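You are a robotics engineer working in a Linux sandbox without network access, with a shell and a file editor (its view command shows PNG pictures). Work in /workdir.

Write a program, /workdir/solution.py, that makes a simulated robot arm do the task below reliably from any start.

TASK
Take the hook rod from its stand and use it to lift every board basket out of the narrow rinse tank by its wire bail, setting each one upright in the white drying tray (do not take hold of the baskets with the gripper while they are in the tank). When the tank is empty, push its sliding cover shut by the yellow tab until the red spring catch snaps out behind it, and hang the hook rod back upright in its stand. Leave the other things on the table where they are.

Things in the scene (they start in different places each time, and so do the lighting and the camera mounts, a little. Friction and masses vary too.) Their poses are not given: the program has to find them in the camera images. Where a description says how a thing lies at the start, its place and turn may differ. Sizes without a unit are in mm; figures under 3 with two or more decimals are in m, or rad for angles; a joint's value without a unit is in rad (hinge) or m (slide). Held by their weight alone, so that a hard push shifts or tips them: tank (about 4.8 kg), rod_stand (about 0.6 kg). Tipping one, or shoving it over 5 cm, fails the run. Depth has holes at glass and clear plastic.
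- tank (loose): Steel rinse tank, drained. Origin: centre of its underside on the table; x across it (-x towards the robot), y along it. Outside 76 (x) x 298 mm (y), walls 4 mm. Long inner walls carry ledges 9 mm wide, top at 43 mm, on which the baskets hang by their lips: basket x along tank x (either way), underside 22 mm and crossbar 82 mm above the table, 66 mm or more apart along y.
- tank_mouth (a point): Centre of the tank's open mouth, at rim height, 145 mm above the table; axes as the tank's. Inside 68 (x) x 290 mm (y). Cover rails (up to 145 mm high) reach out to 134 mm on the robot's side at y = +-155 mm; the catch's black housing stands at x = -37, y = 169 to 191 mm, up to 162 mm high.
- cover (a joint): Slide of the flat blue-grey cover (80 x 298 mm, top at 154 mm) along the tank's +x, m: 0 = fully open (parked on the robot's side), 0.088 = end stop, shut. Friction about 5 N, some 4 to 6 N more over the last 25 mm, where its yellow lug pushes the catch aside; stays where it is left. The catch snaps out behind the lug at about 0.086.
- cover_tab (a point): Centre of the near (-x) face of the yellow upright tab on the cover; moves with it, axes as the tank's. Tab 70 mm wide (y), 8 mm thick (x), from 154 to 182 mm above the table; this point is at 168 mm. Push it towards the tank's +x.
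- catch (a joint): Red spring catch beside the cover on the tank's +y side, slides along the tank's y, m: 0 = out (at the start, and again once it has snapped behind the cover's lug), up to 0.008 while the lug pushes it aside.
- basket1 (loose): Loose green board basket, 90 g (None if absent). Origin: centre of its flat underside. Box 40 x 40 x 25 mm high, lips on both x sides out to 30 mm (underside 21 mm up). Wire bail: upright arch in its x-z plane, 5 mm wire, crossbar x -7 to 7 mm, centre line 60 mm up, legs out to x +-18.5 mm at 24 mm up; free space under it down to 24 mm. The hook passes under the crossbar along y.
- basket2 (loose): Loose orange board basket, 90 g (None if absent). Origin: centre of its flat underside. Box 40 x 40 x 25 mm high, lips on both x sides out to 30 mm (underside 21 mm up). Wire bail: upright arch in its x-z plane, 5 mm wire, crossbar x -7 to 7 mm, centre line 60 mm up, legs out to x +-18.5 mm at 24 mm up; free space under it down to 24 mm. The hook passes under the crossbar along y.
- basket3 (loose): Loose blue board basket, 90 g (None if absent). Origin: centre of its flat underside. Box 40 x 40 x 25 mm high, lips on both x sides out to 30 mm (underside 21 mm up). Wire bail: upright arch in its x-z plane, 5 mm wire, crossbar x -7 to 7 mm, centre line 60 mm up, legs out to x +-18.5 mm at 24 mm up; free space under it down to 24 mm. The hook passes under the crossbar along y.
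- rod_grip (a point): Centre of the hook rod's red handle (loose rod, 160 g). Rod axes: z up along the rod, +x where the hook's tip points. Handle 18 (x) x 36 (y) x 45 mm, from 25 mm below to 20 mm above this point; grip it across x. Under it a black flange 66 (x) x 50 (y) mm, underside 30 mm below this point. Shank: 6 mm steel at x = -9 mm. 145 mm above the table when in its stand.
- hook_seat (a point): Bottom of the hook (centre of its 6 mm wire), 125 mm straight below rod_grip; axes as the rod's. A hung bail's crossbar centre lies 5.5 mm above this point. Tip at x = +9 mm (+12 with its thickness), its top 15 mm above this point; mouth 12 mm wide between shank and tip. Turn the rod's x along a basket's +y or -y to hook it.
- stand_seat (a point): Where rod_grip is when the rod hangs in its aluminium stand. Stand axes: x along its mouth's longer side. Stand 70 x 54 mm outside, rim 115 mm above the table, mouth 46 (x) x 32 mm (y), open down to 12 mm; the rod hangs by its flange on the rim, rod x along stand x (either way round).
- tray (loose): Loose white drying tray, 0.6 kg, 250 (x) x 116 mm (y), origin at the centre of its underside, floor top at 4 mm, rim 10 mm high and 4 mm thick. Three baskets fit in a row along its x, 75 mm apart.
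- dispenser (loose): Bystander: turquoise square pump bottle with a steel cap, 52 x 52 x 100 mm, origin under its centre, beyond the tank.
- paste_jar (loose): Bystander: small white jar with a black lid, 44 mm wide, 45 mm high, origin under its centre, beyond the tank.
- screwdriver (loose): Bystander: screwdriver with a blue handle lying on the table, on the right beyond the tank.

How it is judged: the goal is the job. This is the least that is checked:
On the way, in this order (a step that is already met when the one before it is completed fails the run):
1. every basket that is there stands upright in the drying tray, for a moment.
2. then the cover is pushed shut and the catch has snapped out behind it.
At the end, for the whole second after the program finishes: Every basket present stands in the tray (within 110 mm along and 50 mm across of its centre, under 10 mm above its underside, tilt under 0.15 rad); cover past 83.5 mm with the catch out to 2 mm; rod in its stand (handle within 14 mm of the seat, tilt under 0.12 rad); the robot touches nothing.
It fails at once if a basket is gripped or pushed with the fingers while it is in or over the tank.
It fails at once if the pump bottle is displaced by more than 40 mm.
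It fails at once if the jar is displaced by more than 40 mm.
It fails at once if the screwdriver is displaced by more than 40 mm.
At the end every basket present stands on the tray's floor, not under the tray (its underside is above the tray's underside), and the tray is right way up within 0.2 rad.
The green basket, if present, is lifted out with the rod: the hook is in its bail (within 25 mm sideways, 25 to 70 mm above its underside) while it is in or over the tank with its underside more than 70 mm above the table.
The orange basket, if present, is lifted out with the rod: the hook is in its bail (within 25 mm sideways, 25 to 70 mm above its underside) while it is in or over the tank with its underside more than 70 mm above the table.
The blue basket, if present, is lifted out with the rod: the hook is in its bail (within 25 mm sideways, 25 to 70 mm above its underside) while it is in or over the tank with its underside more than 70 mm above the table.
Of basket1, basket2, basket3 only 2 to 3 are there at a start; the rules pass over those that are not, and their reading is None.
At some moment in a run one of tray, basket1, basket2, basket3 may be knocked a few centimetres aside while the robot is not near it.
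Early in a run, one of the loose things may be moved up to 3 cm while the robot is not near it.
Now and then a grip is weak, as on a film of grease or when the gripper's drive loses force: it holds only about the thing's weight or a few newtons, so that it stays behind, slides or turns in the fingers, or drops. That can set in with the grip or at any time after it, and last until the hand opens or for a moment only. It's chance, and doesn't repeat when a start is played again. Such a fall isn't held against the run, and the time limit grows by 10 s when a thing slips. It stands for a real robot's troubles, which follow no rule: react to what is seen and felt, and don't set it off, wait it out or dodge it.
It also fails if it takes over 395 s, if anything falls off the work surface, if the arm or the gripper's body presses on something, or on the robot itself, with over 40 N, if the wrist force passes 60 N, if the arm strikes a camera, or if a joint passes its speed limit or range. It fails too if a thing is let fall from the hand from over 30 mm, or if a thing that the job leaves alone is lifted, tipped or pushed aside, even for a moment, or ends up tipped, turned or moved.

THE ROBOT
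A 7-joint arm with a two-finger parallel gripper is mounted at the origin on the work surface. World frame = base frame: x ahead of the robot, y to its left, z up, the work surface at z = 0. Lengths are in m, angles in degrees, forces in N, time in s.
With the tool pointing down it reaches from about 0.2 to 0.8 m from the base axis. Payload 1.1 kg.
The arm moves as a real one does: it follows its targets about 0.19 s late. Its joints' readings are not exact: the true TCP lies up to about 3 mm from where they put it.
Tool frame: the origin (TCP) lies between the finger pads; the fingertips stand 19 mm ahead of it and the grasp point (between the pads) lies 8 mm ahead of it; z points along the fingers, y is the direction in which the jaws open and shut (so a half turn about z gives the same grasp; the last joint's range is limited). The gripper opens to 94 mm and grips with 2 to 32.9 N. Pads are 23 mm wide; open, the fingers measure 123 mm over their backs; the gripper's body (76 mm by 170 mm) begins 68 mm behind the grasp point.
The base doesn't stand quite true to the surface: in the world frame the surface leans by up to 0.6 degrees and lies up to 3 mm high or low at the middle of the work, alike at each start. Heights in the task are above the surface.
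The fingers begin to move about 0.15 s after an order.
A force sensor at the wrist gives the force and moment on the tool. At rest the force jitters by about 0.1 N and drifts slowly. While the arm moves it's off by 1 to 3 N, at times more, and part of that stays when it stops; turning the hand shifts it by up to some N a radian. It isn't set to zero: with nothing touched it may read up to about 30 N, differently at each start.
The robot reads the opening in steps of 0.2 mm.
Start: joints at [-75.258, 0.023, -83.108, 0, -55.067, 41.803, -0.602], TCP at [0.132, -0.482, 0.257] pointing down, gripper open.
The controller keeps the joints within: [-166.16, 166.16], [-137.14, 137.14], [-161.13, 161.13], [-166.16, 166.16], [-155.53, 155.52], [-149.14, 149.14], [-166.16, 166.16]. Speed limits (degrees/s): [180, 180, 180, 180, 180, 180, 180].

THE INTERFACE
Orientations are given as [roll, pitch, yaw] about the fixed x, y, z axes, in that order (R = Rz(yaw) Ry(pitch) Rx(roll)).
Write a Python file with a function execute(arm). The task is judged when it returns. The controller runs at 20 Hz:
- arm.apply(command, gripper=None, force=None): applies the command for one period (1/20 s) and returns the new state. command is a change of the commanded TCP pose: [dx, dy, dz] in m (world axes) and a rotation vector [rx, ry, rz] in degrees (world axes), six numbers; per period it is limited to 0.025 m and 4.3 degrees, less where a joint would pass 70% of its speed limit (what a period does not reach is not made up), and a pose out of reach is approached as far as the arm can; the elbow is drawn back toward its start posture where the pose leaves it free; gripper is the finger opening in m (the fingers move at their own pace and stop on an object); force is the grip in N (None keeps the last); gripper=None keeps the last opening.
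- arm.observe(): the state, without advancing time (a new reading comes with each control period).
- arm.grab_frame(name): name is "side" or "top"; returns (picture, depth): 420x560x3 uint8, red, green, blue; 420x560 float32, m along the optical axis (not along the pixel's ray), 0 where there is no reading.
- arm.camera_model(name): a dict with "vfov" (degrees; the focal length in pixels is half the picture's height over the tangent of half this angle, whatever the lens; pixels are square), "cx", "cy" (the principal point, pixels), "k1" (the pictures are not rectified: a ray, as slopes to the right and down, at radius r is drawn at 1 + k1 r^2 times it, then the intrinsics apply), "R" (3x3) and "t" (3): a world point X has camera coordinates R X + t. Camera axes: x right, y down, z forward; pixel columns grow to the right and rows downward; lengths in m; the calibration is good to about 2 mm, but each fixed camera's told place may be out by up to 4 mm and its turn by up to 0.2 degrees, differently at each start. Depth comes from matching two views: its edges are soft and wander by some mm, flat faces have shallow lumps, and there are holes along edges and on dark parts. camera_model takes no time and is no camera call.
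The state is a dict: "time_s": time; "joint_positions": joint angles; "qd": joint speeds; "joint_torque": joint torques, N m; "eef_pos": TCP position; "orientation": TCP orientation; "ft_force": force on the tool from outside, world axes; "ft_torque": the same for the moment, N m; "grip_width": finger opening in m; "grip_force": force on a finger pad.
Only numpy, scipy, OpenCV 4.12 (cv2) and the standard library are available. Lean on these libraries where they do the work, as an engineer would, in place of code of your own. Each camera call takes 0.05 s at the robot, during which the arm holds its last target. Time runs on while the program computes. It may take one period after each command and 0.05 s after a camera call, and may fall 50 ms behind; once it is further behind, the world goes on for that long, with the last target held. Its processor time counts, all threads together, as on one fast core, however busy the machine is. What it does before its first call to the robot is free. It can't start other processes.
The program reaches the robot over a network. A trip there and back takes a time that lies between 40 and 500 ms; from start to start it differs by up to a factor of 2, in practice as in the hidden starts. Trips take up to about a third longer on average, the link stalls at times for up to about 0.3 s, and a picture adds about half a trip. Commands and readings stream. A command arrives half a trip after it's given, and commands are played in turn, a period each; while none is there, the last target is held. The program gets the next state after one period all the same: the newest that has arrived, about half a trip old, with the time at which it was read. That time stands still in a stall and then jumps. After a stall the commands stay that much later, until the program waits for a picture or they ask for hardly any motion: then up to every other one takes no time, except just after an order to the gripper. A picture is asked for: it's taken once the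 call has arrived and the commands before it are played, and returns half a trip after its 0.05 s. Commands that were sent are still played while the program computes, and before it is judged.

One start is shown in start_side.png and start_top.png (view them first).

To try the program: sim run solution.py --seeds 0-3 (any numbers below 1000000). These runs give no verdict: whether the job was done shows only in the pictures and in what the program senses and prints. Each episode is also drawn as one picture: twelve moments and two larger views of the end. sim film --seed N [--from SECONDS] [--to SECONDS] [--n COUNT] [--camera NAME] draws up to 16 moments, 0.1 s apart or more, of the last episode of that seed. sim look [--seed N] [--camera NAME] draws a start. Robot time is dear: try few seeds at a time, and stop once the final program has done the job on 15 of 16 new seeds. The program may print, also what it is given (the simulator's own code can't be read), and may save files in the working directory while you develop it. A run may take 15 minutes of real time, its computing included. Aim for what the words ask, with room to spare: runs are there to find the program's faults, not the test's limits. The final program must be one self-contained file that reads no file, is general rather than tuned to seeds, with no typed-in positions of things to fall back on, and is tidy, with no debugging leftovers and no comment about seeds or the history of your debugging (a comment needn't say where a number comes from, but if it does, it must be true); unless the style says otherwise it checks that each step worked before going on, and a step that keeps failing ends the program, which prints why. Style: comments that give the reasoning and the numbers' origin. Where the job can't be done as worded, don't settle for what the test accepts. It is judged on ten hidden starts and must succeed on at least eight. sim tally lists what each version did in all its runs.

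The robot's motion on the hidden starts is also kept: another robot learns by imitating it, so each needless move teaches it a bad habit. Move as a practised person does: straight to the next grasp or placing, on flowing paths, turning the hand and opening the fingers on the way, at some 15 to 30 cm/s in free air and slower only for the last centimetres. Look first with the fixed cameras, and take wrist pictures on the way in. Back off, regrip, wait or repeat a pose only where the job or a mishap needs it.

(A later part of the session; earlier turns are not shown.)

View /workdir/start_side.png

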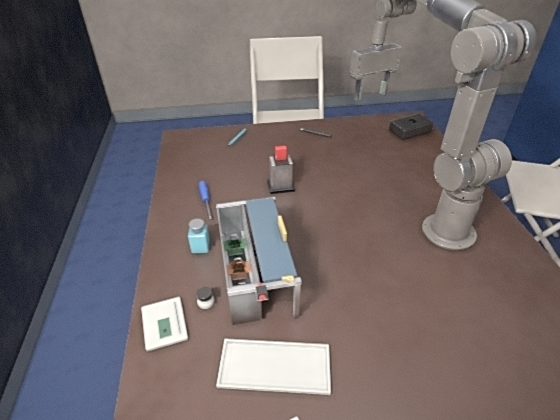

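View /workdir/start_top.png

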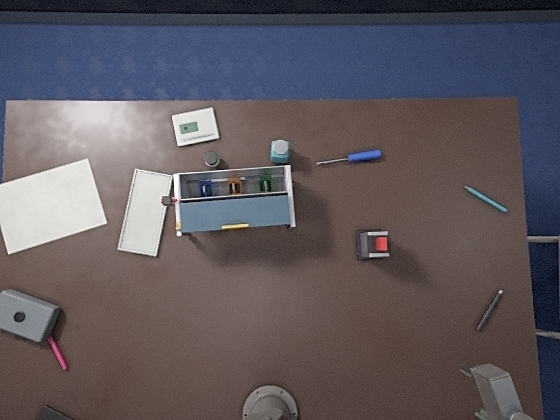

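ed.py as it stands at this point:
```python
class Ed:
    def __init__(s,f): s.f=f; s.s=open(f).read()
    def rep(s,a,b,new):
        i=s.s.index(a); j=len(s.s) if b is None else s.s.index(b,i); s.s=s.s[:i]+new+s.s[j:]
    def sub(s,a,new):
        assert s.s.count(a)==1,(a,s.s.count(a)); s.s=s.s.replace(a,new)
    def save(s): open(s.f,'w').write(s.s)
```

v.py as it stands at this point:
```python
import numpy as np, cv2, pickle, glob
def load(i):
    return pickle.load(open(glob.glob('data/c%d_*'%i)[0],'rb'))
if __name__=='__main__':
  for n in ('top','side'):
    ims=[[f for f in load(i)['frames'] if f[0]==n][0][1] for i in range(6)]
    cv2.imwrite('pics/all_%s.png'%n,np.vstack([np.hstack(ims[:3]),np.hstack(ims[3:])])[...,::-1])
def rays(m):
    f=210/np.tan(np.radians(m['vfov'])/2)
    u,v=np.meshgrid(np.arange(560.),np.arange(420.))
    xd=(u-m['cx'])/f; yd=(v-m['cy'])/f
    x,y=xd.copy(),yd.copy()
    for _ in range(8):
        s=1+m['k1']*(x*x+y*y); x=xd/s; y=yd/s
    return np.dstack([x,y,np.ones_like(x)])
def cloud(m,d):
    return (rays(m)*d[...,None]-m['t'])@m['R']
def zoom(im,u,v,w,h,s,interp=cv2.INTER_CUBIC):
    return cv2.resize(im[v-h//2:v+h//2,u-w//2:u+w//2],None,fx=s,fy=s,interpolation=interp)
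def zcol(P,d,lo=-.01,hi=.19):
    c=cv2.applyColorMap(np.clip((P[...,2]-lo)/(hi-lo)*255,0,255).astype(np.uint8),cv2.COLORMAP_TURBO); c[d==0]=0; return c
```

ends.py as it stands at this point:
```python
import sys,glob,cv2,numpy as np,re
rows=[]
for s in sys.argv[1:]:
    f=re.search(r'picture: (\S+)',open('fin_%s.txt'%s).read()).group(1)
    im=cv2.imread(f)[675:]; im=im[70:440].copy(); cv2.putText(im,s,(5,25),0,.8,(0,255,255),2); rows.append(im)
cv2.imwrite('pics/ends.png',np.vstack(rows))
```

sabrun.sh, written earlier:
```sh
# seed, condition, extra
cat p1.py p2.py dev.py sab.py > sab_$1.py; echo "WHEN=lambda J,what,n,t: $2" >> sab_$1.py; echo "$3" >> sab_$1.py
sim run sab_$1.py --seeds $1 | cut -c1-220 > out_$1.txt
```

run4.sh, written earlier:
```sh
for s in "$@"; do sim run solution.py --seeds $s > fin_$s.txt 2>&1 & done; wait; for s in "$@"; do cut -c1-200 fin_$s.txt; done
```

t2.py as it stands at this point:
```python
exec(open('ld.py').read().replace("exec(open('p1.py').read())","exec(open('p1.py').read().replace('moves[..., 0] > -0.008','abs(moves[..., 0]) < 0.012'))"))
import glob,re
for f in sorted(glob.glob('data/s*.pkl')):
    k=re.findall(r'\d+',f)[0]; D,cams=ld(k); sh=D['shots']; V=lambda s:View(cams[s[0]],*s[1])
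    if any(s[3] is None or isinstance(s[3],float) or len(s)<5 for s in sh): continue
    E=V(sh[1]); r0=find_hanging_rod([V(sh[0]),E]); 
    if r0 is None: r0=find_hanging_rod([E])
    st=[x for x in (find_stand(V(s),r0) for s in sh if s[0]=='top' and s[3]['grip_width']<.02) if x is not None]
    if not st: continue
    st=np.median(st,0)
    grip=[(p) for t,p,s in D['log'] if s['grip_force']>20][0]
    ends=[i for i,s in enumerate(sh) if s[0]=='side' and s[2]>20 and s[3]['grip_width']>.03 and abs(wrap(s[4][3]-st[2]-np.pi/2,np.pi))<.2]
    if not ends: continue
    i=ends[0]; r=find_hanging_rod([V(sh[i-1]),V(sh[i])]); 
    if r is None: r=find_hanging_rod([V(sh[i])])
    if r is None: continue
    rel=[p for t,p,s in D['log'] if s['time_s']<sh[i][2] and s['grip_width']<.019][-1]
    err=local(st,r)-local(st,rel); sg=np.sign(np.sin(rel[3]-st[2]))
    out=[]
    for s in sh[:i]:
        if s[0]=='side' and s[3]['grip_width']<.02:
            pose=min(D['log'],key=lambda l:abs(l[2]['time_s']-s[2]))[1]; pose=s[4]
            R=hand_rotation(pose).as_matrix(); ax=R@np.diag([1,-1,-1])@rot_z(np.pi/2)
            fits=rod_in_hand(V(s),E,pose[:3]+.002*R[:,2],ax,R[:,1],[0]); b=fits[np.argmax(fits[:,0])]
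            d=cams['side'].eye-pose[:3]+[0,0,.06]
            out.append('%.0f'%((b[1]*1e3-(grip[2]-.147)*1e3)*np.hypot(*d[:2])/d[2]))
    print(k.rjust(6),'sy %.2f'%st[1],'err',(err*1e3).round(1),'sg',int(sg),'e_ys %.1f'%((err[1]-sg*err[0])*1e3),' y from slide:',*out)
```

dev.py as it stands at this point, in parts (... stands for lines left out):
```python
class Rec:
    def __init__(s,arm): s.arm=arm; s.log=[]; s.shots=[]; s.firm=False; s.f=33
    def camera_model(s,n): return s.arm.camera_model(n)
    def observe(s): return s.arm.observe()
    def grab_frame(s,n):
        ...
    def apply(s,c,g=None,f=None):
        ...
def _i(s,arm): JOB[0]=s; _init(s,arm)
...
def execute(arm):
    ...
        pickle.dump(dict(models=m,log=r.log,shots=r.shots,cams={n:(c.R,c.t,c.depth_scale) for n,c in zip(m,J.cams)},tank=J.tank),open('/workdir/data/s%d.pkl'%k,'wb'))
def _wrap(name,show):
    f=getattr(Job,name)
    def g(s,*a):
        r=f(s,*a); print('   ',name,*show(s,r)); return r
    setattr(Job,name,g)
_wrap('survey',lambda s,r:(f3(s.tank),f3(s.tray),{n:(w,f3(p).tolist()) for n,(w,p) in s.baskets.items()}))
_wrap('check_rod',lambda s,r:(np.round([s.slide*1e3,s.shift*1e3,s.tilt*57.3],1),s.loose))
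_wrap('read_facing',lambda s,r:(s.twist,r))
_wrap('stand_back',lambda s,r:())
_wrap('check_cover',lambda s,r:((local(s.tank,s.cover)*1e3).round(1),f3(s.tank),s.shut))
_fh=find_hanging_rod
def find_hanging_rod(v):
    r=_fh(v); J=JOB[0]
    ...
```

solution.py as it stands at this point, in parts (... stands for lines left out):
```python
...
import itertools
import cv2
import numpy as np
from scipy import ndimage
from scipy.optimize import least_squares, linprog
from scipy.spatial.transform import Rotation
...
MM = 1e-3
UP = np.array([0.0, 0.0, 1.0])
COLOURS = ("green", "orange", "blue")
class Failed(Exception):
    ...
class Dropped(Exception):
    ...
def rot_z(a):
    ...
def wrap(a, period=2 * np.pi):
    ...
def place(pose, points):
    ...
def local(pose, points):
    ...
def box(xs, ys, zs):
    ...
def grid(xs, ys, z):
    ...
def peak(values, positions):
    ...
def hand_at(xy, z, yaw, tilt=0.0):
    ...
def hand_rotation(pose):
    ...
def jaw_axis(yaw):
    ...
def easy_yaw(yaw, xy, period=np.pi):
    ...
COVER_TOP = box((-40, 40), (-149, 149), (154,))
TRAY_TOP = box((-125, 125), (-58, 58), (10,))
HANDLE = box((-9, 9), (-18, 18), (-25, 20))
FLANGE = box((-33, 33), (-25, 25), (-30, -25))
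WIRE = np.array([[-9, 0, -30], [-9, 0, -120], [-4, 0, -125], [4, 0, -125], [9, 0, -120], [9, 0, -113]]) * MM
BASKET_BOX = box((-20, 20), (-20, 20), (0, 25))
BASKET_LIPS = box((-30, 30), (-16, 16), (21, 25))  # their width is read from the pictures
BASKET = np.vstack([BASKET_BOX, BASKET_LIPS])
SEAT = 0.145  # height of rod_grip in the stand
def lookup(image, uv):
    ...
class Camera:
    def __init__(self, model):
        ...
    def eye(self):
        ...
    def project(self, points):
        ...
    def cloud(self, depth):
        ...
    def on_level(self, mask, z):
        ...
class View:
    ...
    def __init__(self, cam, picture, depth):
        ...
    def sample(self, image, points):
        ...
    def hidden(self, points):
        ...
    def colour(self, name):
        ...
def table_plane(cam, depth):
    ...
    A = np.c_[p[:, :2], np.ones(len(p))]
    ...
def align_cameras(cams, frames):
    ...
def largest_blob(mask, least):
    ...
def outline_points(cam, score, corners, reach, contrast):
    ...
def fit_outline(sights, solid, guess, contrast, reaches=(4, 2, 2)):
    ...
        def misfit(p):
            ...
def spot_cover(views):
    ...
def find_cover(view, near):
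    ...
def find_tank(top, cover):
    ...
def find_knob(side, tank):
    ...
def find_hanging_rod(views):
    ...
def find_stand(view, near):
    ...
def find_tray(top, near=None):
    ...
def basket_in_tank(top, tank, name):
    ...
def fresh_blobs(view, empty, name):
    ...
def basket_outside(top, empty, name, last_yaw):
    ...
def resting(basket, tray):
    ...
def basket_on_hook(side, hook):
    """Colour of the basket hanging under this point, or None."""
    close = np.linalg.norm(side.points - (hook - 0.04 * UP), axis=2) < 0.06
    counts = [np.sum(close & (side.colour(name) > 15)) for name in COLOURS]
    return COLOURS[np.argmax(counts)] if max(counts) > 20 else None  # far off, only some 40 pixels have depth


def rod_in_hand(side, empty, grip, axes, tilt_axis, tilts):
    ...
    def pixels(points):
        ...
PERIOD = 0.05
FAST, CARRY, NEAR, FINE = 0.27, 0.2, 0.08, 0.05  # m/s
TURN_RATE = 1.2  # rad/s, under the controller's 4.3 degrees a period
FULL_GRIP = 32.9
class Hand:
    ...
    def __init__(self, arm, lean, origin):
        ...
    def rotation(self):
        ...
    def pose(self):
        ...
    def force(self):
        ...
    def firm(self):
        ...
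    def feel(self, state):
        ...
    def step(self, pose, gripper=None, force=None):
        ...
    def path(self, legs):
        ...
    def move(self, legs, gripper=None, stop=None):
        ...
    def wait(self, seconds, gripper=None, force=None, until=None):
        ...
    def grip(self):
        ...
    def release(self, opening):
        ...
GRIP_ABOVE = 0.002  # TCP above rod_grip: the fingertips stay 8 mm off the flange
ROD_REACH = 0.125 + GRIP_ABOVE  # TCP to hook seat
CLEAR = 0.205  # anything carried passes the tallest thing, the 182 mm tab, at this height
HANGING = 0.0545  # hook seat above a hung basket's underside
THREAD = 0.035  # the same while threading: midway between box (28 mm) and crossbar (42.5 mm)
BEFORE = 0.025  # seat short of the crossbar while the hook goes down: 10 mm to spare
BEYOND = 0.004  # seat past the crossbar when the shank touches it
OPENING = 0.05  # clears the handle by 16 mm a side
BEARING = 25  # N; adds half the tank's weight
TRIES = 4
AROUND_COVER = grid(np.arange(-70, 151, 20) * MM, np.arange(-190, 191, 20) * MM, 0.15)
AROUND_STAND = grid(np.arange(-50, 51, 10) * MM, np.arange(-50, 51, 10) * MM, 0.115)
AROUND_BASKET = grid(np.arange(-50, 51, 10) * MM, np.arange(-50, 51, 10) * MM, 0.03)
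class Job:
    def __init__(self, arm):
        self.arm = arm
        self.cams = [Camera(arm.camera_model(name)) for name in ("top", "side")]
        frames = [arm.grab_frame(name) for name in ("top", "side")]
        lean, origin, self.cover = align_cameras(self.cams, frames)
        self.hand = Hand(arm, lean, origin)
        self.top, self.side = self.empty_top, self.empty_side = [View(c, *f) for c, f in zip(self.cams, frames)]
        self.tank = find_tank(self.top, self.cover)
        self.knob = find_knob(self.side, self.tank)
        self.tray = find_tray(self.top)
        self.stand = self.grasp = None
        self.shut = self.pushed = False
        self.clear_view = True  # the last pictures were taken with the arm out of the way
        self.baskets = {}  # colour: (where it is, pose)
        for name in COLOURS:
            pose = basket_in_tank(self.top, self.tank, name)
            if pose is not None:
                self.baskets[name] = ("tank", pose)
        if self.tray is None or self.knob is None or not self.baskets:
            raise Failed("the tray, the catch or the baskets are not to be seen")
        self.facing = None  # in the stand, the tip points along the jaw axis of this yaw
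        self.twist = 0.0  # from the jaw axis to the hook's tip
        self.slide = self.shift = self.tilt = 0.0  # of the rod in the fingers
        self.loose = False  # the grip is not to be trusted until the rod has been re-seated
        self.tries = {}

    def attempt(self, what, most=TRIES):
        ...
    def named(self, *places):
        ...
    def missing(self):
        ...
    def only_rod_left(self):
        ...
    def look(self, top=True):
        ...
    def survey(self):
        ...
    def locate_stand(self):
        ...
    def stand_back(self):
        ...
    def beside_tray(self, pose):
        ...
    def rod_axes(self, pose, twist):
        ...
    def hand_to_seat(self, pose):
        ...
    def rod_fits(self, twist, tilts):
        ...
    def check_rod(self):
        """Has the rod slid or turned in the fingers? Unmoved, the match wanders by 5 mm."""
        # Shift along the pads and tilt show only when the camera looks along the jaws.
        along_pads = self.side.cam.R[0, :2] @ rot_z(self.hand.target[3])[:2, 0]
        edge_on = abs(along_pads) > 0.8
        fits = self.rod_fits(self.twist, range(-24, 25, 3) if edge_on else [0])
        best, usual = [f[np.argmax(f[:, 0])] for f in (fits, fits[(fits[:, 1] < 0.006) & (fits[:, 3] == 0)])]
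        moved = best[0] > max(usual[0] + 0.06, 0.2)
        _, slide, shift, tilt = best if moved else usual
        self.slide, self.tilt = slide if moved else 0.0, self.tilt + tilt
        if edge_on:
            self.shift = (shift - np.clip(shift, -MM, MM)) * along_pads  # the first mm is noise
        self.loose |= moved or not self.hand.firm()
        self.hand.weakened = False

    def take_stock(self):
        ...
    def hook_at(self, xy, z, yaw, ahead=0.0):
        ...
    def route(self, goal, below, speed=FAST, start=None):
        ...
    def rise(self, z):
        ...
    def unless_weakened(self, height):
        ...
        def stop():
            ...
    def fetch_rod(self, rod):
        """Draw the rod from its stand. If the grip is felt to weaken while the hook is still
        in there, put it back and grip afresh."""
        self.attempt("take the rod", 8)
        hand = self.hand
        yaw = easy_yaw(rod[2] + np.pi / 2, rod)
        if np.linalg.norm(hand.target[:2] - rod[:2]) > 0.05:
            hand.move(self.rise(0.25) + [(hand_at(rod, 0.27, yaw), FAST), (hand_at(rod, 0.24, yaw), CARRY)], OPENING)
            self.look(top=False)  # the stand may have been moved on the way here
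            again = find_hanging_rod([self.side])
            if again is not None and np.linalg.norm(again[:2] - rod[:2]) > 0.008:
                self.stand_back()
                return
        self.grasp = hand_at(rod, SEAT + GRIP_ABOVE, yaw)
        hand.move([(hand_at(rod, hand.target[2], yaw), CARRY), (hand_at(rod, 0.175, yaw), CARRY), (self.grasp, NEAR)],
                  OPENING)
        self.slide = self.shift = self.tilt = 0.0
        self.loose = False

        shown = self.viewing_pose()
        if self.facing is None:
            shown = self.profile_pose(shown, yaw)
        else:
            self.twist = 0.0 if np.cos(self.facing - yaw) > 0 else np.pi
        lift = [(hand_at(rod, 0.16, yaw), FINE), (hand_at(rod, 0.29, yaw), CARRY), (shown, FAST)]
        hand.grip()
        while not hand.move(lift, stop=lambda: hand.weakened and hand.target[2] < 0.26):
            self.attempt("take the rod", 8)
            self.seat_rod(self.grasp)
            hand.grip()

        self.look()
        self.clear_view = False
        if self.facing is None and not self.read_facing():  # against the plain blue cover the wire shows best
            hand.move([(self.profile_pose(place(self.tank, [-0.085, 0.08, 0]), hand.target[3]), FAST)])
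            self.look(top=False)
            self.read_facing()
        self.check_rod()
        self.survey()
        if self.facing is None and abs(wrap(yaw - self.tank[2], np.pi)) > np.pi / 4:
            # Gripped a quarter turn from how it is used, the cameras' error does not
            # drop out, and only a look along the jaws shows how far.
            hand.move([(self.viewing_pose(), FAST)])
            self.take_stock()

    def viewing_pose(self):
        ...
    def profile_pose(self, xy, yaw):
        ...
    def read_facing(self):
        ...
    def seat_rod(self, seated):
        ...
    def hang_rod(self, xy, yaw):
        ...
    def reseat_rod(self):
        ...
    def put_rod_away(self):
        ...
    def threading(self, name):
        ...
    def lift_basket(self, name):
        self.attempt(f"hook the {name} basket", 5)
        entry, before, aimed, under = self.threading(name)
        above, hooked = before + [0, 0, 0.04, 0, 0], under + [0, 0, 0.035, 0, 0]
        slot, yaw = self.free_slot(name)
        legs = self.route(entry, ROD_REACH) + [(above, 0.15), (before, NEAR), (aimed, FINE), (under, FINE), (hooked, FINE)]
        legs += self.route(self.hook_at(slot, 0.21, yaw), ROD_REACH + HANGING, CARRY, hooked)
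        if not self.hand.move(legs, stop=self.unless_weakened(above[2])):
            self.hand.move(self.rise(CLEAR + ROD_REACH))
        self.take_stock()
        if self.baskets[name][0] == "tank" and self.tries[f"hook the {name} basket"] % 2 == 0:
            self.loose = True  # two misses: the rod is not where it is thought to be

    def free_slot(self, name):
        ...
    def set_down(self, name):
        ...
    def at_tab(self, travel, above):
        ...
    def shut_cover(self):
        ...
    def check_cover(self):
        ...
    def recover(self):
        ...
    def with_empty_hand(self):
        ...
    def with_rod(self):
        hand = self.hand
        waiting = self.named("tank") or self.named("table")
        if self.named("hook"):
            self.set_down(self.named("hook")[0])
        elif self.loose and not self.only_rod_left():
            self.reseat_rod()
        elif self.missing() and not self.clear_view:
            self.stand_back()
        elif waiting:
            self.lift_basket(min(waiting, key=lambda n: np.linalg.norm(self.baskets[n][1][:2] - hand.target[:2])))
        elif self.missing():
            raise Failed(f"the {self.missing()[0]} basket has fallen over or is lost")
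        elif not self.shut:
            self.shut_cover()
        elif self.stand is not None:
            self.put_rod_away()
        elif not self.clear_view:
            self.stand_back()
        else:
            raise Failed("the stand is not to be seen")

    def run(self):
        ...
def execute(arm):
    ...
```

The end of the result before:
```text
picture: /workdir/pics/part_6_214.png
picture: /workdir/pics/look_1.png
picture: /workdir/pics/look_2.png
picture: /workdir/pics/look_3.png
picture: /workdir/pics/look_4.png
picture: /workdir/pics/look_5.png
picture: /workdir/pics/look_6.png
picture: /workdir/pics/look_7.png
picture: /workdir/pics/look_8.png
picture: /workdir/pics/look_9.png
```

```bash
cd /workdir; python3 - <<'E'
import cv2,numpy as np
ims=[cv2.imread('pics/look_%d.png'%i) for i in range(1,10)]; print(ims[0].shape)
out=[]
for im,s in zip(ims,(200,204,205,210,211,212,213,214,215)):
    im=cv2.resize(im,(560,420))[130:290,160:400]; im=cv2.resize(im,None,fx=1.8,fy=1.8,interpolation=cv2.INTER_CUBIC); cv2.putText(im,str(s),(5,25),0,.8,(0,255,255),2); out.append(im)
cv2.imwrite('pics/a.png',np.vstack([np.hstack(out[i:i+3]) for i in (0,3,6)]))
E
```

View /workdir/pics/a.png

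View /workdir/pics/part_6_214.png

```text
(420, 560, 3)
```

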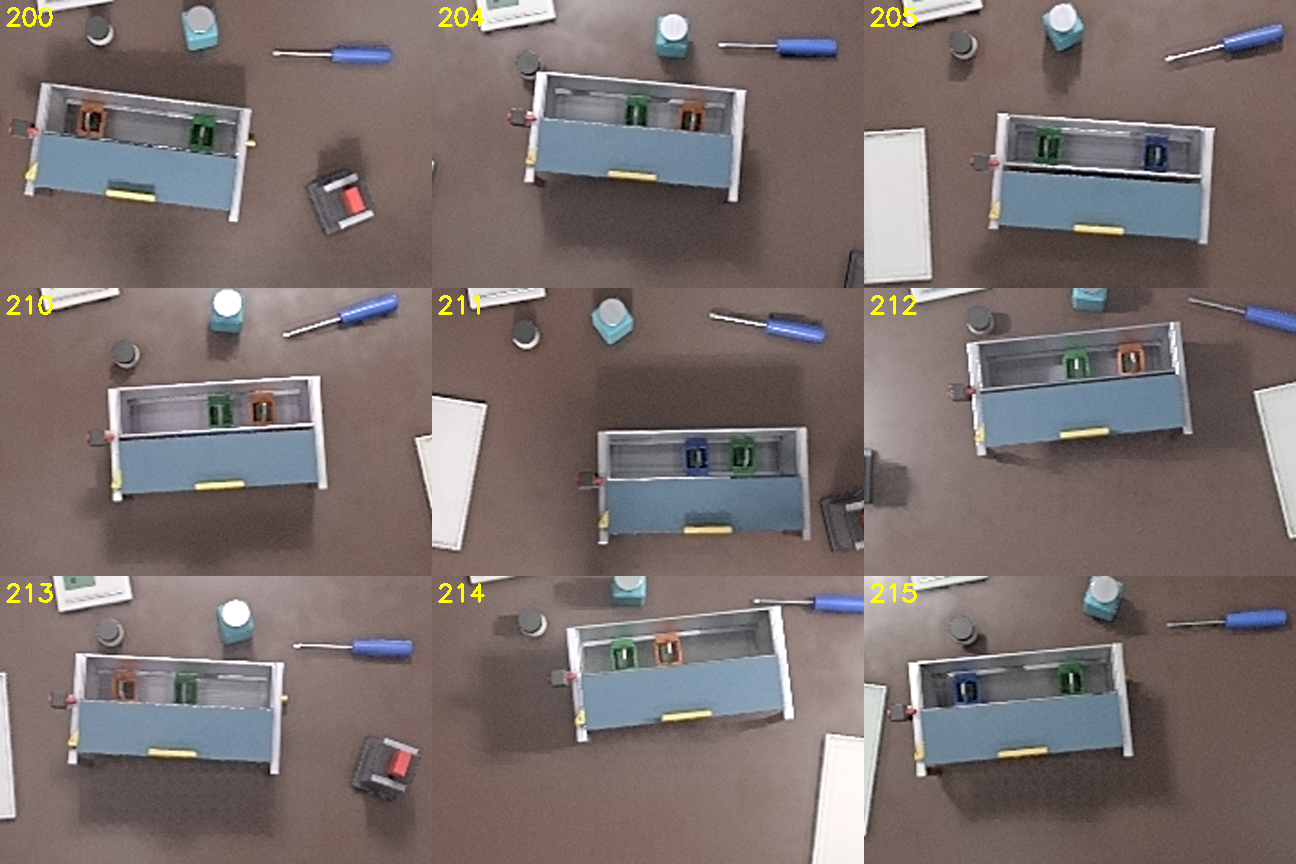

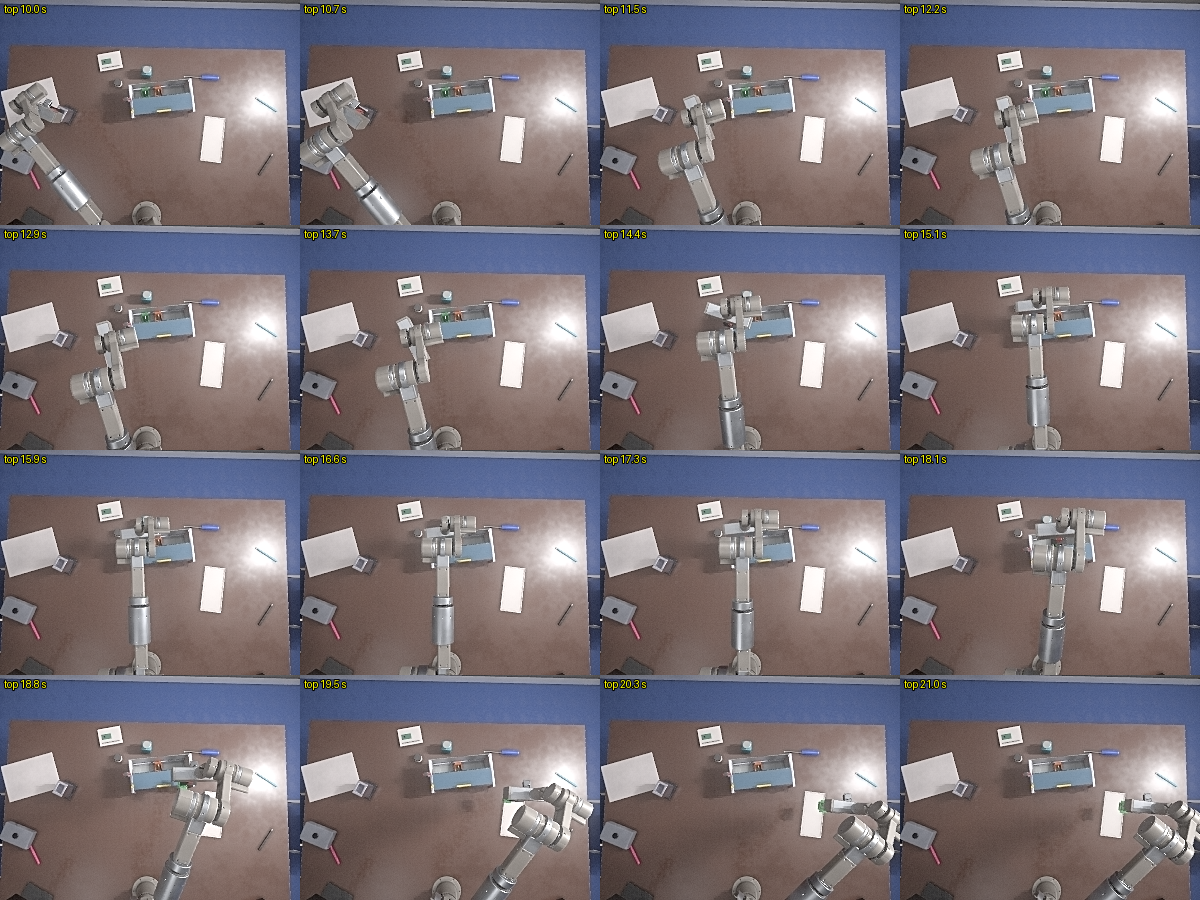

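```bash
cd /workdir; cp solution.py v20.py; cat > e.py <<'E'
from ed import Ed
e=Ed('p2.py')
e.sub('''        if not self.hand.move(legs, stop=self.unless_weakened(above[2])):
            self.hand.move(self.rise(CLEAR + ROD_REACH))
        self.take_stock()
        if self.baskets[name][0] == "tank" and self.tries[f"hook the {name} basket"] % 2 == 0:
''','''        lifted = self.hand.move(legs, stop=self.unless_weakened(above[2]))
        if lifted:
            self.baskets[name] = ("unseen", self.baskets[name][1])
        else:
            self.hand.move(self.rise(CLEAR + ROD_REACH))
        self.take_stock()
        where, pose = self.baskets[name]
        if lifted and where in ("unseen", "toppled"):
            # Standing nowhere, it may hang after all. Setting down an empty hook does no
            # harm; taking a loaded one back into the tank does.
            self.baskets[name] = ("hook", pose)
        elif where == "tank" and self.tries[f"hook the {name} basket"] % 2 == 0:
''')
e.save()
E
python3 e.py; cat p1.py p2.py dev.py > exp.py; sim run exp.py --seeds 214 | cut -c1-200 | tee out_214.txt; k=$(grep saved out_214.txt | awk '{print $2}'); cat > t2.py <<E
exec(open('ld.py').read())
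from v import zoom
D,cams=ld($k)
row=[];row2=[]
for s in [s for s in D['shots'] if s[0]=='side'][2:7]:
    V=View(cams['side'],*s[1]); c=cams['side'].project(s[4][:3]-[0,0,.12]).astype(int)
    row.append(zoom(V.picture,c[0],c[1],60,80,4)); d=s[1][1]
    row2.append(zoom(np.dstack([(d>0)*np.uint8(80),np.clip(V.colour('green')*6,0,255).astype(np.uint8),(d>0)*np.uint8(80)]),c[0],c[1],60,80,4,cv2.INTER_NEAREST))
    close = np.linalg.norm(V.points - (s[4][:3]-[0,0,.167]), axis=2) < 0.06
    print(s[2],close.sum(),[[int(np.sum(close&(V.colour(n)>t))) for t in (10,15,20)] for n in COLOURS])
cv2.imwrite('pics/a.png',np.vstack([np.hstack(row),np.hstack(row2)])[...,::-1])
E
python3 t2.py
```

View /workdir/pics/a.png

```text
seed 214: ran (58.53 s, 1.31 s of it while the program computed)
  peaks (forces smoothed over 0.04 s; joint_speed as a share of its limit): {'wrist_N': 33.33, 'joint_speed': 0.44}
  printed:
      1.1 s: take the rod
    !! firm 8.53
        read_facing 3.141592653589793 True
        check_rod [0. 0. 0.] False
        survey [683.7 -59.9   7.4] [ 425.1 -363.9   -6.5] {'green': ('tank', [673.5, 18.3, 7.4]), 'orange': ('tank', [684.5, -52.2, 7.4])}
     12.6 s: hook the green basket
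        check_rod [0. 0. 0.] False
        survey [683.7 -61.1   7. ] [ 425.2 -363.3   -6.2] {'green': ('hook', [673.5, 18.3, 7.4]), 'orange': ('tank', [680.2, -51.4, 7.0])}
     21.2 s: set the green basket down
        check_rod [0. 0. 0.] False
        survey [683.7 -61.1   7. ] [ 424.8 -363.7   -6.5] {'green': ('tray', [467.5, -368.4, 172.2]), 'orange': ('tank', [680.3, -51.6, 7.0])}
     26.0 s: hook the orange basket
        check_rod [0. 0. 0.] False
        survey [683.7 -61.1   7. ] [ 425.2 -363.1   -6.9] {'green': ('tray', [467.7, -368.5, 172.8]), 'orange': ('hook', [680.3, -51.6, 7.0])}
     34.4 s: set the orange basket down
        check_rod [0. 0. 0.] False
        survey [683.7 -61.1   7. ] [ 425.1 -363.8   -6.5] {'green': ('tray', [467.7, -368.5, 173.2]), 'orange': ('tray', [380.0, -357.5, 175.1])}
     40.2 s: shut the cover
        check_rod [0.  0.1 0. ] False
        survey [683.7 -61.1   7. ] [ 425.1 -363.9   -6.5] {'green': ('tray', [467.6, -368.4, 173.7]), 'orange': ('tray', [380.1, -357.5, 175.0])}
        check_cover [-0.9 -0. ] [683.5 -61.1   7. ] True
     50.1 s: hang the rod
        survey [683.5 -61.1   7. ] [ 425.1 -363.8   -6.5] {'green': ('tray', [467.9, -368.3, 173.3]), 'orange': ('tray', [380.0, -357.5, 175.0])}
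        in stand [1.  1.8]
    Done: baskets in the tray, cover latched, rod in its stand.
    saved 20297
seed 214 drawn, picture: /workdir/pics/film_67_214.png
1 run
12.625 0 [[0, 0, 0], [0, 0, 0], [0, 0, 0]]
21.2167 118 [[75, 22, 2], [0, 0, 0], [0, 0, 0]]
25.9583 0 [[0, 0, 0], [0, 0, 0], [0, 0, 0]]
34.3917 102 [[0, 0, 0], [102, 102, 89], [0, 0, 0]]
40.225 352 [[0, 0, 0], [0, 0, 0], [0, 0, 0]]
```

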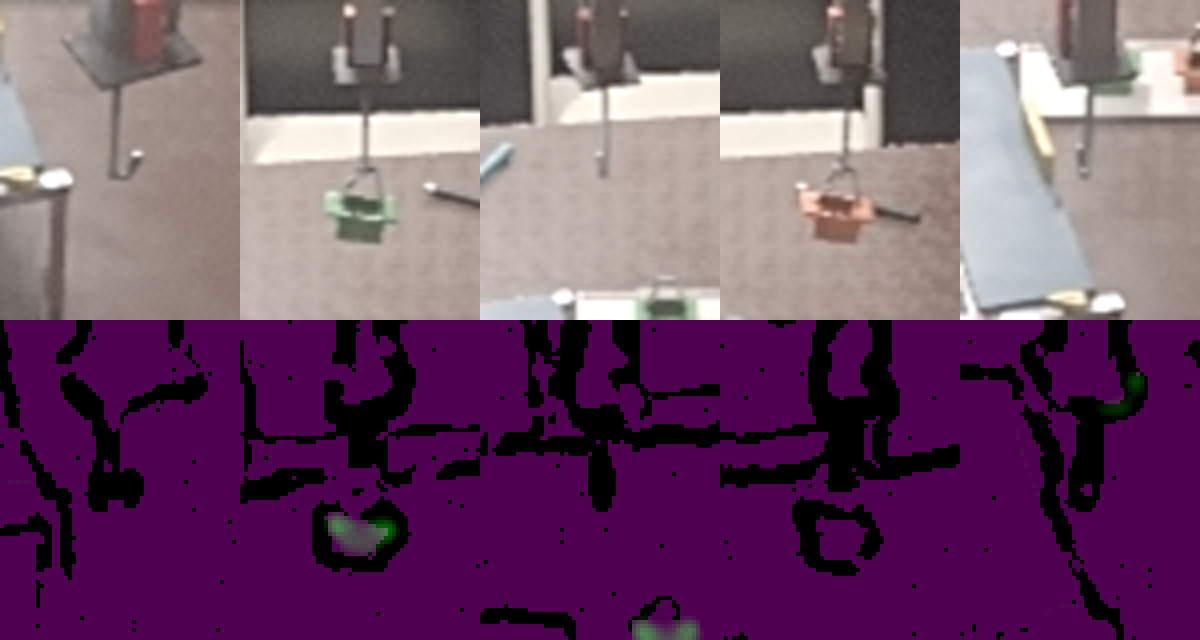

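```bash
cd /workdir; cat > e.py <<'E'
from ed import Ed
e=Ed('p1.py')
e.sub('''    counts = [np.sum(close & (side.colour(name) > 15)) for name in COLOURS]
''','''    # Bright light washes green out the most; steel and table can pass for faint blue or orange.
    counts = [np.sum(close & (side.colour(name) > (8 if name == "green" else 15))) for name in COLOURS]
''')
e.save()
E
python3 e.py; cat > t2.py <<'E'
exec(open('ld.py').read())
import glob,re
vals=[]
for f in sorted(glob.glob('data/s*.pkl')):
    k=re.findall(r'\d+',f)[0]; D,cams=ld(k)
    for s in D['shots'][2:]:
        if s[0]!='side' or len(s)<5 or s[4] is None: continue
        V=View(cams['side'],*s[1])
        close = np.linalg.norm(V.points - (s[4][:3]-[0,0,.167]), axis=2) < 0.06
        vals.append(int(np.sum(close&(V.colour('green')>8))))
print(len(vals),sorted(v for v in vals if v))
E
python3 t2.py; cat p1.py p2.py > solution.py; awk 'length>120' solution.py; sh run4.sh 300 301 302 303; python3 ends.py 300 301 302 303
```

View /workdir/pics/ends.png

```text
303 [1, 1, 1, 4, 5, 5, 7, 10, 10, 11, 12, 12, 12, 14, 15, 17, 18, 45, 56, 66, 75, 80, 84, 88, 88, 94, 99, 126, 155, 391, 421, 437, 443, 446, 470, 471, 485, 496, 499, 511, 563]
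seed 300: ran (89.01 s, 1.62 s of it while the program computed)
  peaks (forces smoothed over 0.04 s; joint_speed as a share of its limit): {'wrist_N': 31.48, 'joint_speed': 0.5}
  printed:
      1.2 s: take the rod
     12.9 s: hook the blue basket
     20.9 s: set the blue basket down
     25.6 s: hook the orange basket
     33.1 s: set the orange basket down
     38.1 s: hook the green basket
     46.5 s: set the green basket down
     52.4 s: re-seat the rod
     62.1 s: take the rod
     70.0 s: shut the cover
     80.5 s: hang the rod
    Done: baskets in the tray, cover latched, rod in its stand.
seed 300 drawn, picture: /workdir/pics/film_68_300.png
1 run
seed 301: ran (69.64 s, 1.39 s of it while the program computed)
  peaks (forces smoothed over 0.04 s; joint_speed as a share of its limit): {'wrist_N': 34.45, 'joint_speed': 0.36}
  printed:
      1.4 s: take the rod
     12.2 s: hook the orange basket
     20.2 s: set the orange basket down
     25.0 s: hook the green basket
     32.4 s: set the green basket down
     37.3 s: hook the blue basket
     45.4 s: set the blue basket down
     51.3 s: shut the cover
     61.0 s: hang the rod
    Done: baskets in the tray, cover latched, rod in its stand.
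seed 301 drawn, picture: /workdir/pics/film_70_301.png
1 run
seed 302: ran (65.94 s, 1.35 s of it while the program computed)
  peaks (forces smoothed over 0.04 s; joint_speed as a share of its limit): {'wrist_N': 34.13, 'joint_speed': 0.47}
  printed:
      1.4 s: take the rod
      9.8 s: hook the green basket
     17.6 s: set the green basket down
     22.6 s: hook the blue basket
     29.8 s: set the blue basket down
     34.6 s: hook the orange basket
     42.4 s: set the orange basket down
     48.1 s: shut the cover
     57.5 s: hang the rod
    Done: baskets in the tray, cover latched, rod in its stand.
seed 302 drawn, picture: /workdir/pics/film_69_302.png
1 run
seed 303: ran (68.68 s, 1.57 s of it while the program computed)
  peaks (forces smoothed over 0.04 s; joint_speed as a share of its limit): {'wrist_N': 31.33, 'joint_speed': 0.44}
  printed:
      1.2 s: take the rod
     12.0 s: hook the orange basket
     20.1 s: set the orange basket down
     25.0 s: hook the green basket
     32.4 s: set the green basket down
     37.4 s: hook the blue basket
     45.4 s: set the blue basket down
     51.3 s: shut the cover
     60.8 s: hang the rod
    Done: baskets in the tray, cover latched, rod in its stand.
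seed 303 drawn, picture: /workdir/pics/film_71_303.png
1 run
```

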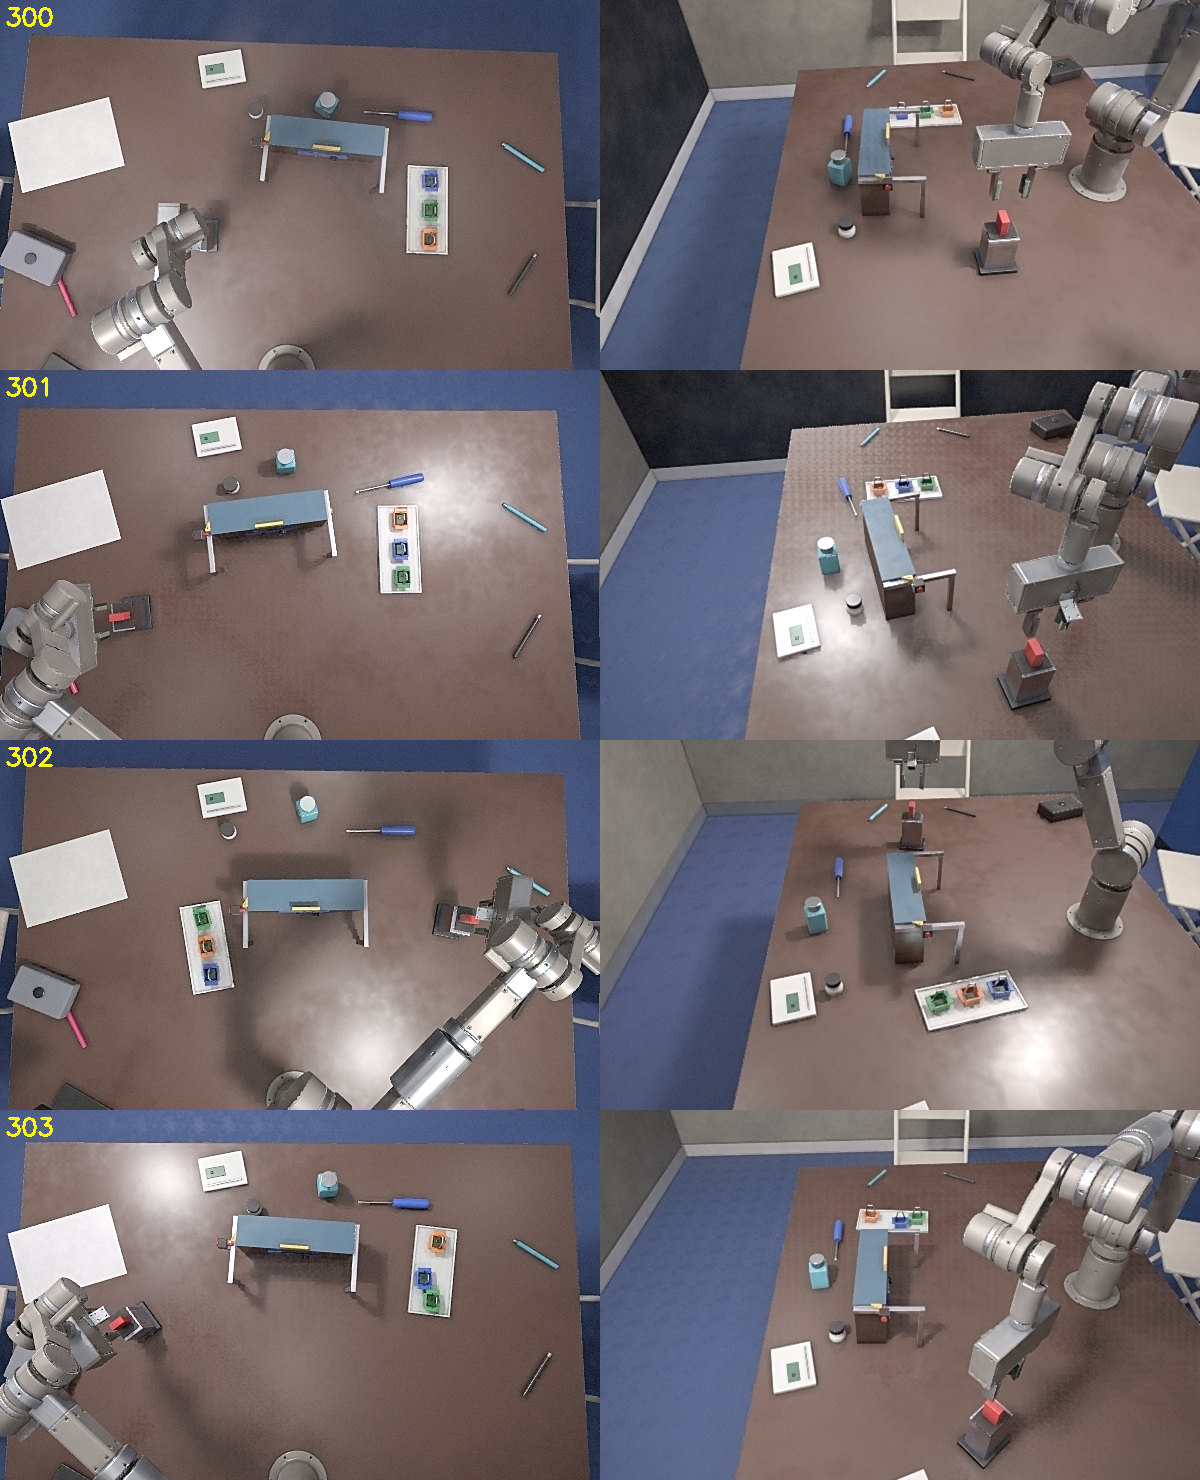

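```bash
cd /workdir; cat > t2.py <<'E'
exec(open('ld.py').read())
import glob,re
for f in sorted(glob.glob('data/s*.pkl')):
    k=re.findall(r'\d+',f)[0]; D,cams=ld(k)
    for s in D['shots'][2:]:
        if s[0]!='side' or len(s)<5 or s[4] is None: continue
        V=View(cams['side'],*s[1])
        close = np.linalg.norm(V.points - (s[4][:3]-[0,0,.167]), axis=2) < 0.06
        n=int(np.sum(close&(V.colour('green')>8)))
        if 0<n<40: print(k,n,close.sum(),s[4].round(2),'holding' if s[3]['grip_width']<.02 else 'empty',[int(np.sum(close&(V.colour(c)>15))) for c in COLOURS])
E
python3 t2.py; sim film --seed 300 --from 51.5 --to 52.5 --n 2 --camera side
```

```text
1225 17 473 [0.42 0.35 0.34 3.25 0.  ] holding [2, 367, 0]
picture: /workdir/pics/part_7_300.png
Traceback (most recent call last):
  File "/workdir/t2.py", line 10, in <module>
    if 0<n<40: print(k,n,close.sum(),s[4].round(2),'holding' if s[3]['grip_width']<.02 else 'empty',[int(np.sum(close&(V.colour(c)>15))) for c in COLOURS])
                                                                ~~~~^^^^^^^^^^^^^^
IndexError: only integers, slices (`:`), ellipsis (`...`), numpy.newaxis (`None`) and integer or boolean arrays are valid indices
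```

```bash
cd /workdir; sed -i "s/'holding' if s\[3\]\['grip_width'\]<.02 else 'empty',//" t2.py; python3 t2.py
```

View /workdir/pics/part_7_300.png

```text
1225 17 473 [0.42 0.35 0.34 3.25 0.  ] [2, 367, 0]
18496 12 600 [0.48 0.41 0.34 3.03 0.  ] [1, 0, 469]
18496 15 542 [0.32 0.43 0.34 3.03 0.  ] [7, 434, 0]
18585 5 210 [ 0.57 -0.01  0.33  3.1   0.  ] [0, 0, 0]
26564 4 602 [0.46 0.43 0.34 3.05 0.  ] [0, 0, 515]
26564 12 647 [0.38 0.44 0.34 3.05 0.  ] [1, 545, 0]
26564 11 688 [0.37 0.44 0.34 3.05 0.  ] [0, 566, 0]
27979 5 531 [0.51 0.35 0.34 3.18 0.  ] [0, 434, 0]
27979 14 483 [0.52 0.35 0.34 3.18 0.  ] [0, 0, 363]
33049 10 397 [0.42 0.36 0.34 3.26 0.  ] [0, 0, 292]
35392 1 240 [ 0.44 -0.01  0.33  3.13  0.  ] [0, 0, 0]
42354 7 110 [0.55 0.03 0.32 3.   0.  ] [0, 0, 0]
5178 1 497 [0.65 0.31 0.34 2.97 0.  ] [0, 0, 391]
5178 10 409 [0.57 0.33 0.34 2.97 0.  ] [0, 309, 0]
5178 18 460 [0.57 0.33 0.34 2.96 0.  ] [1, 0, 366]
8269 1 484 [0.61 0.37 0.34 2.96 0.  ] [0, 378, 0]
8269 12 567 [0.45 0.4  0.34 2.96 0.  ] [0, 0, 438]
```

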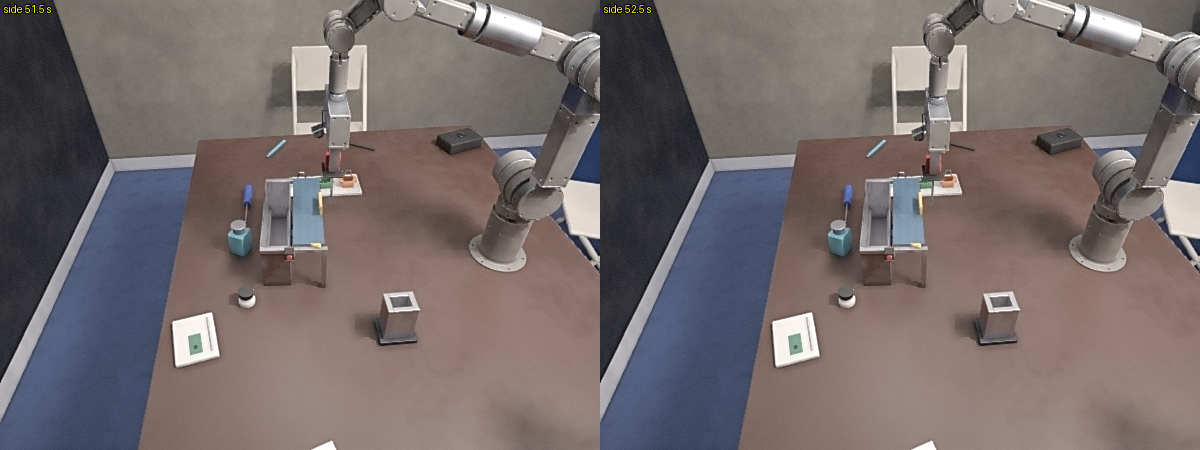

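```bash
cd /workdir; sim film --seed 300 --from 52.4 --to 57.4 --n 4 --camera side
```

View /workdir/pics/part_8_300.png

```text
picture: /workdir/pics/part_8_300.png
```

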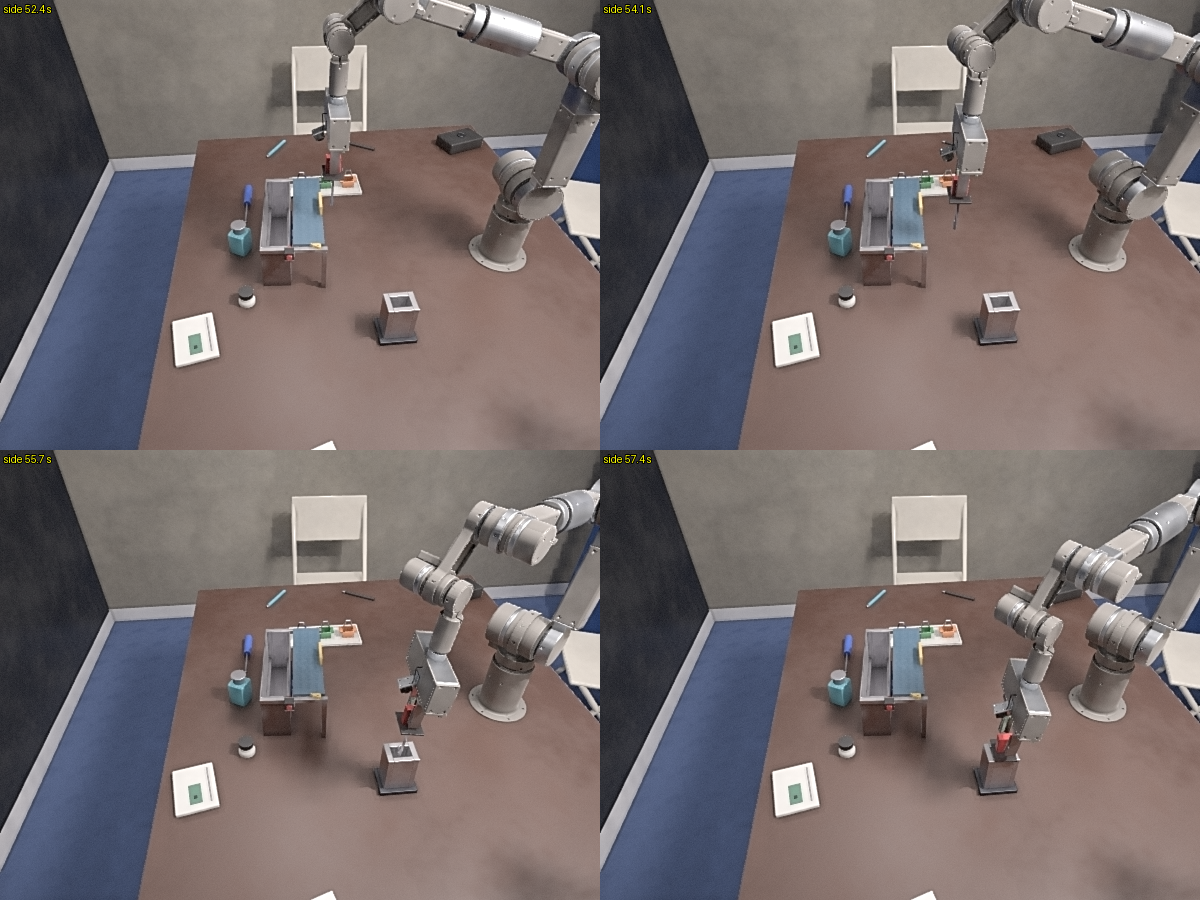

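```bash
cd /workdir; cp solution.py v22.py; cat > e.py <<'E'
from ed import Ed
e=Ed('p2.py')
e.sub('''        self.loose |= moved or not self.hand.firm()
''','''        bare = np.linalg.norm(self.hand.target[:2] - self.viewing_pose()[:2]) < 0.01
        self.suspect = (self.suspect or moved) and not bare
        self.loose |= (moved and bare) or not self.hand.firm()
''')
e.sub('''        self.tries = {}
''','''        self.suspect = False  # a slip was seen, but against a background that can mislead
        self.tries = {}
''')
e.sub('''        self.loose = False

''','''        self.loose = self.suspect = False

''')
e.sub('''            hand.move([(self.viewing_pose(), FAST)])
            self.take_stock()

''','''            self.inspect_rod()

    def inspect_rod(self):
        """Measure afresh how the rod sits in the fingers."""
        below = ROD_REACH + self.slide
        self.slide = self.tilt = 0.0
        self.hand.move(self.route(self.viewing_pose(), below))
        self.take_stock()

''')
e.sub('''        elif self.loose and not self.only_rod_left():
''','''        elif self.suspect:
            self.attempt("check the rod for a slip", 6)
            self.inspect_rod()
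        elif self.loose and not self.only_rod_left():
''')
e.save()
E
python3 e.py; sed -i 's/s.tilt\*57.3\],1),s.loose)/s.tilt*57.3],1),s.loose,s.suspect)/' dev.py; cat p1.py p2.py > solution.py; cat p1.py p2.py dev.py > exp.py; (sim run exp.py --seeds 300 | cut -c1-120 > out_300.txt) & sh sabrun.sh 105 "'shut' in what and t>3.0" "exec(open('nob.py').read())" & wait; grep -v survey out_300.txt out_105.txt -h
```

```text
seed 300: ran (70.88 s, 1.37 s of it while the program computed)
  peaks (forces smoothed over 0.04 s; joint_speed as a share of its limit): {'wrist_N': 31.77, 'joint_speed': 0.5}
  printed:
      1.2 s: take the rod
    !! firm 7.5
        read_facing 3.141592653589793 False
        read_facing 3.141592653589793 True
        check_rod [0. 0. 0.] False False
     12.8 s: hook the blue basket
        check_rod [ 0.  -0.6  0. ] False False
     20.8 s: set the blue basket down
        check_rod [ 0.  -0.5  0. ] False False
     25.6 s: hook the orange basket
        check_rod [0. 0. 0.] False False
     33.1 s: set the orange basket down
        check_rod [0. 0. 0.] False False
     38.1 s: hook the green basket
        check_rod [0. 0. 0.] False False
     46.5 s: set the green basket down
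        check_rod [ 0.  -0.4  0. ] False False
     52.4 s: shut the cover
        check_rod [ 0.  -0.3  0. ] False False
        check_cover [-1.3  0. ] [647.5 -88.9  -4.3] True
     62.4 s: hang the rod
        in stand [-1.8 -4.4]
    Done: baskets in the tray, cover latched, rod in its stand.
    saved 34843
seed 300 drawn, picture: /workdir/pics/film_72_300.png
1 run
seed 105: ran (50.75 s, 0.6 s of it while the program computed)
  peaks (forces smoothed over 0.04 s; joint_speed as a share of its limit): {'wrist_N': 30.57, 'joint_speed': 0.47}
  printed:
      0.9 s: take the rod
    !! firm 7.62
        read_facing 3.141592653589793 True
        check_rod [0. 0. 0.] False False
     10.9 s: shut the cover
    !! sabotage 13.9083
    !! WEAK 14.47 2.0 [0.51  0.009 0.219 3.145 0.1  ]
        check_rod [-7.1 10.6 24. ] True False
        check_cover [-46.5   0. ] [593.3  10.5   0.3] False
     18.2 s: re-seat the rod
        in stand [5.3 1.8]
        stand_back
        in stand [5.3 1.8]
     26.7 s: take the rod
        in stand [4.9 1.2]
    !! firm 30.96
        check_rod [0.  1.4 0. ] False False
     34.1 s: shut the cover
        check_rod [0.  1.4 0. ] False False
        check_cover [0.5 0. ] [593.4  10.5   0.3] True
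     43.3 s: hang the rod
        in stand [6.  7.6]
    Done: baskets in the tray, cover latched, rod in its stand.
    saved 14124
seed 105 drawn, picture: /workdir/pics/film_73_105.png
1 run
```

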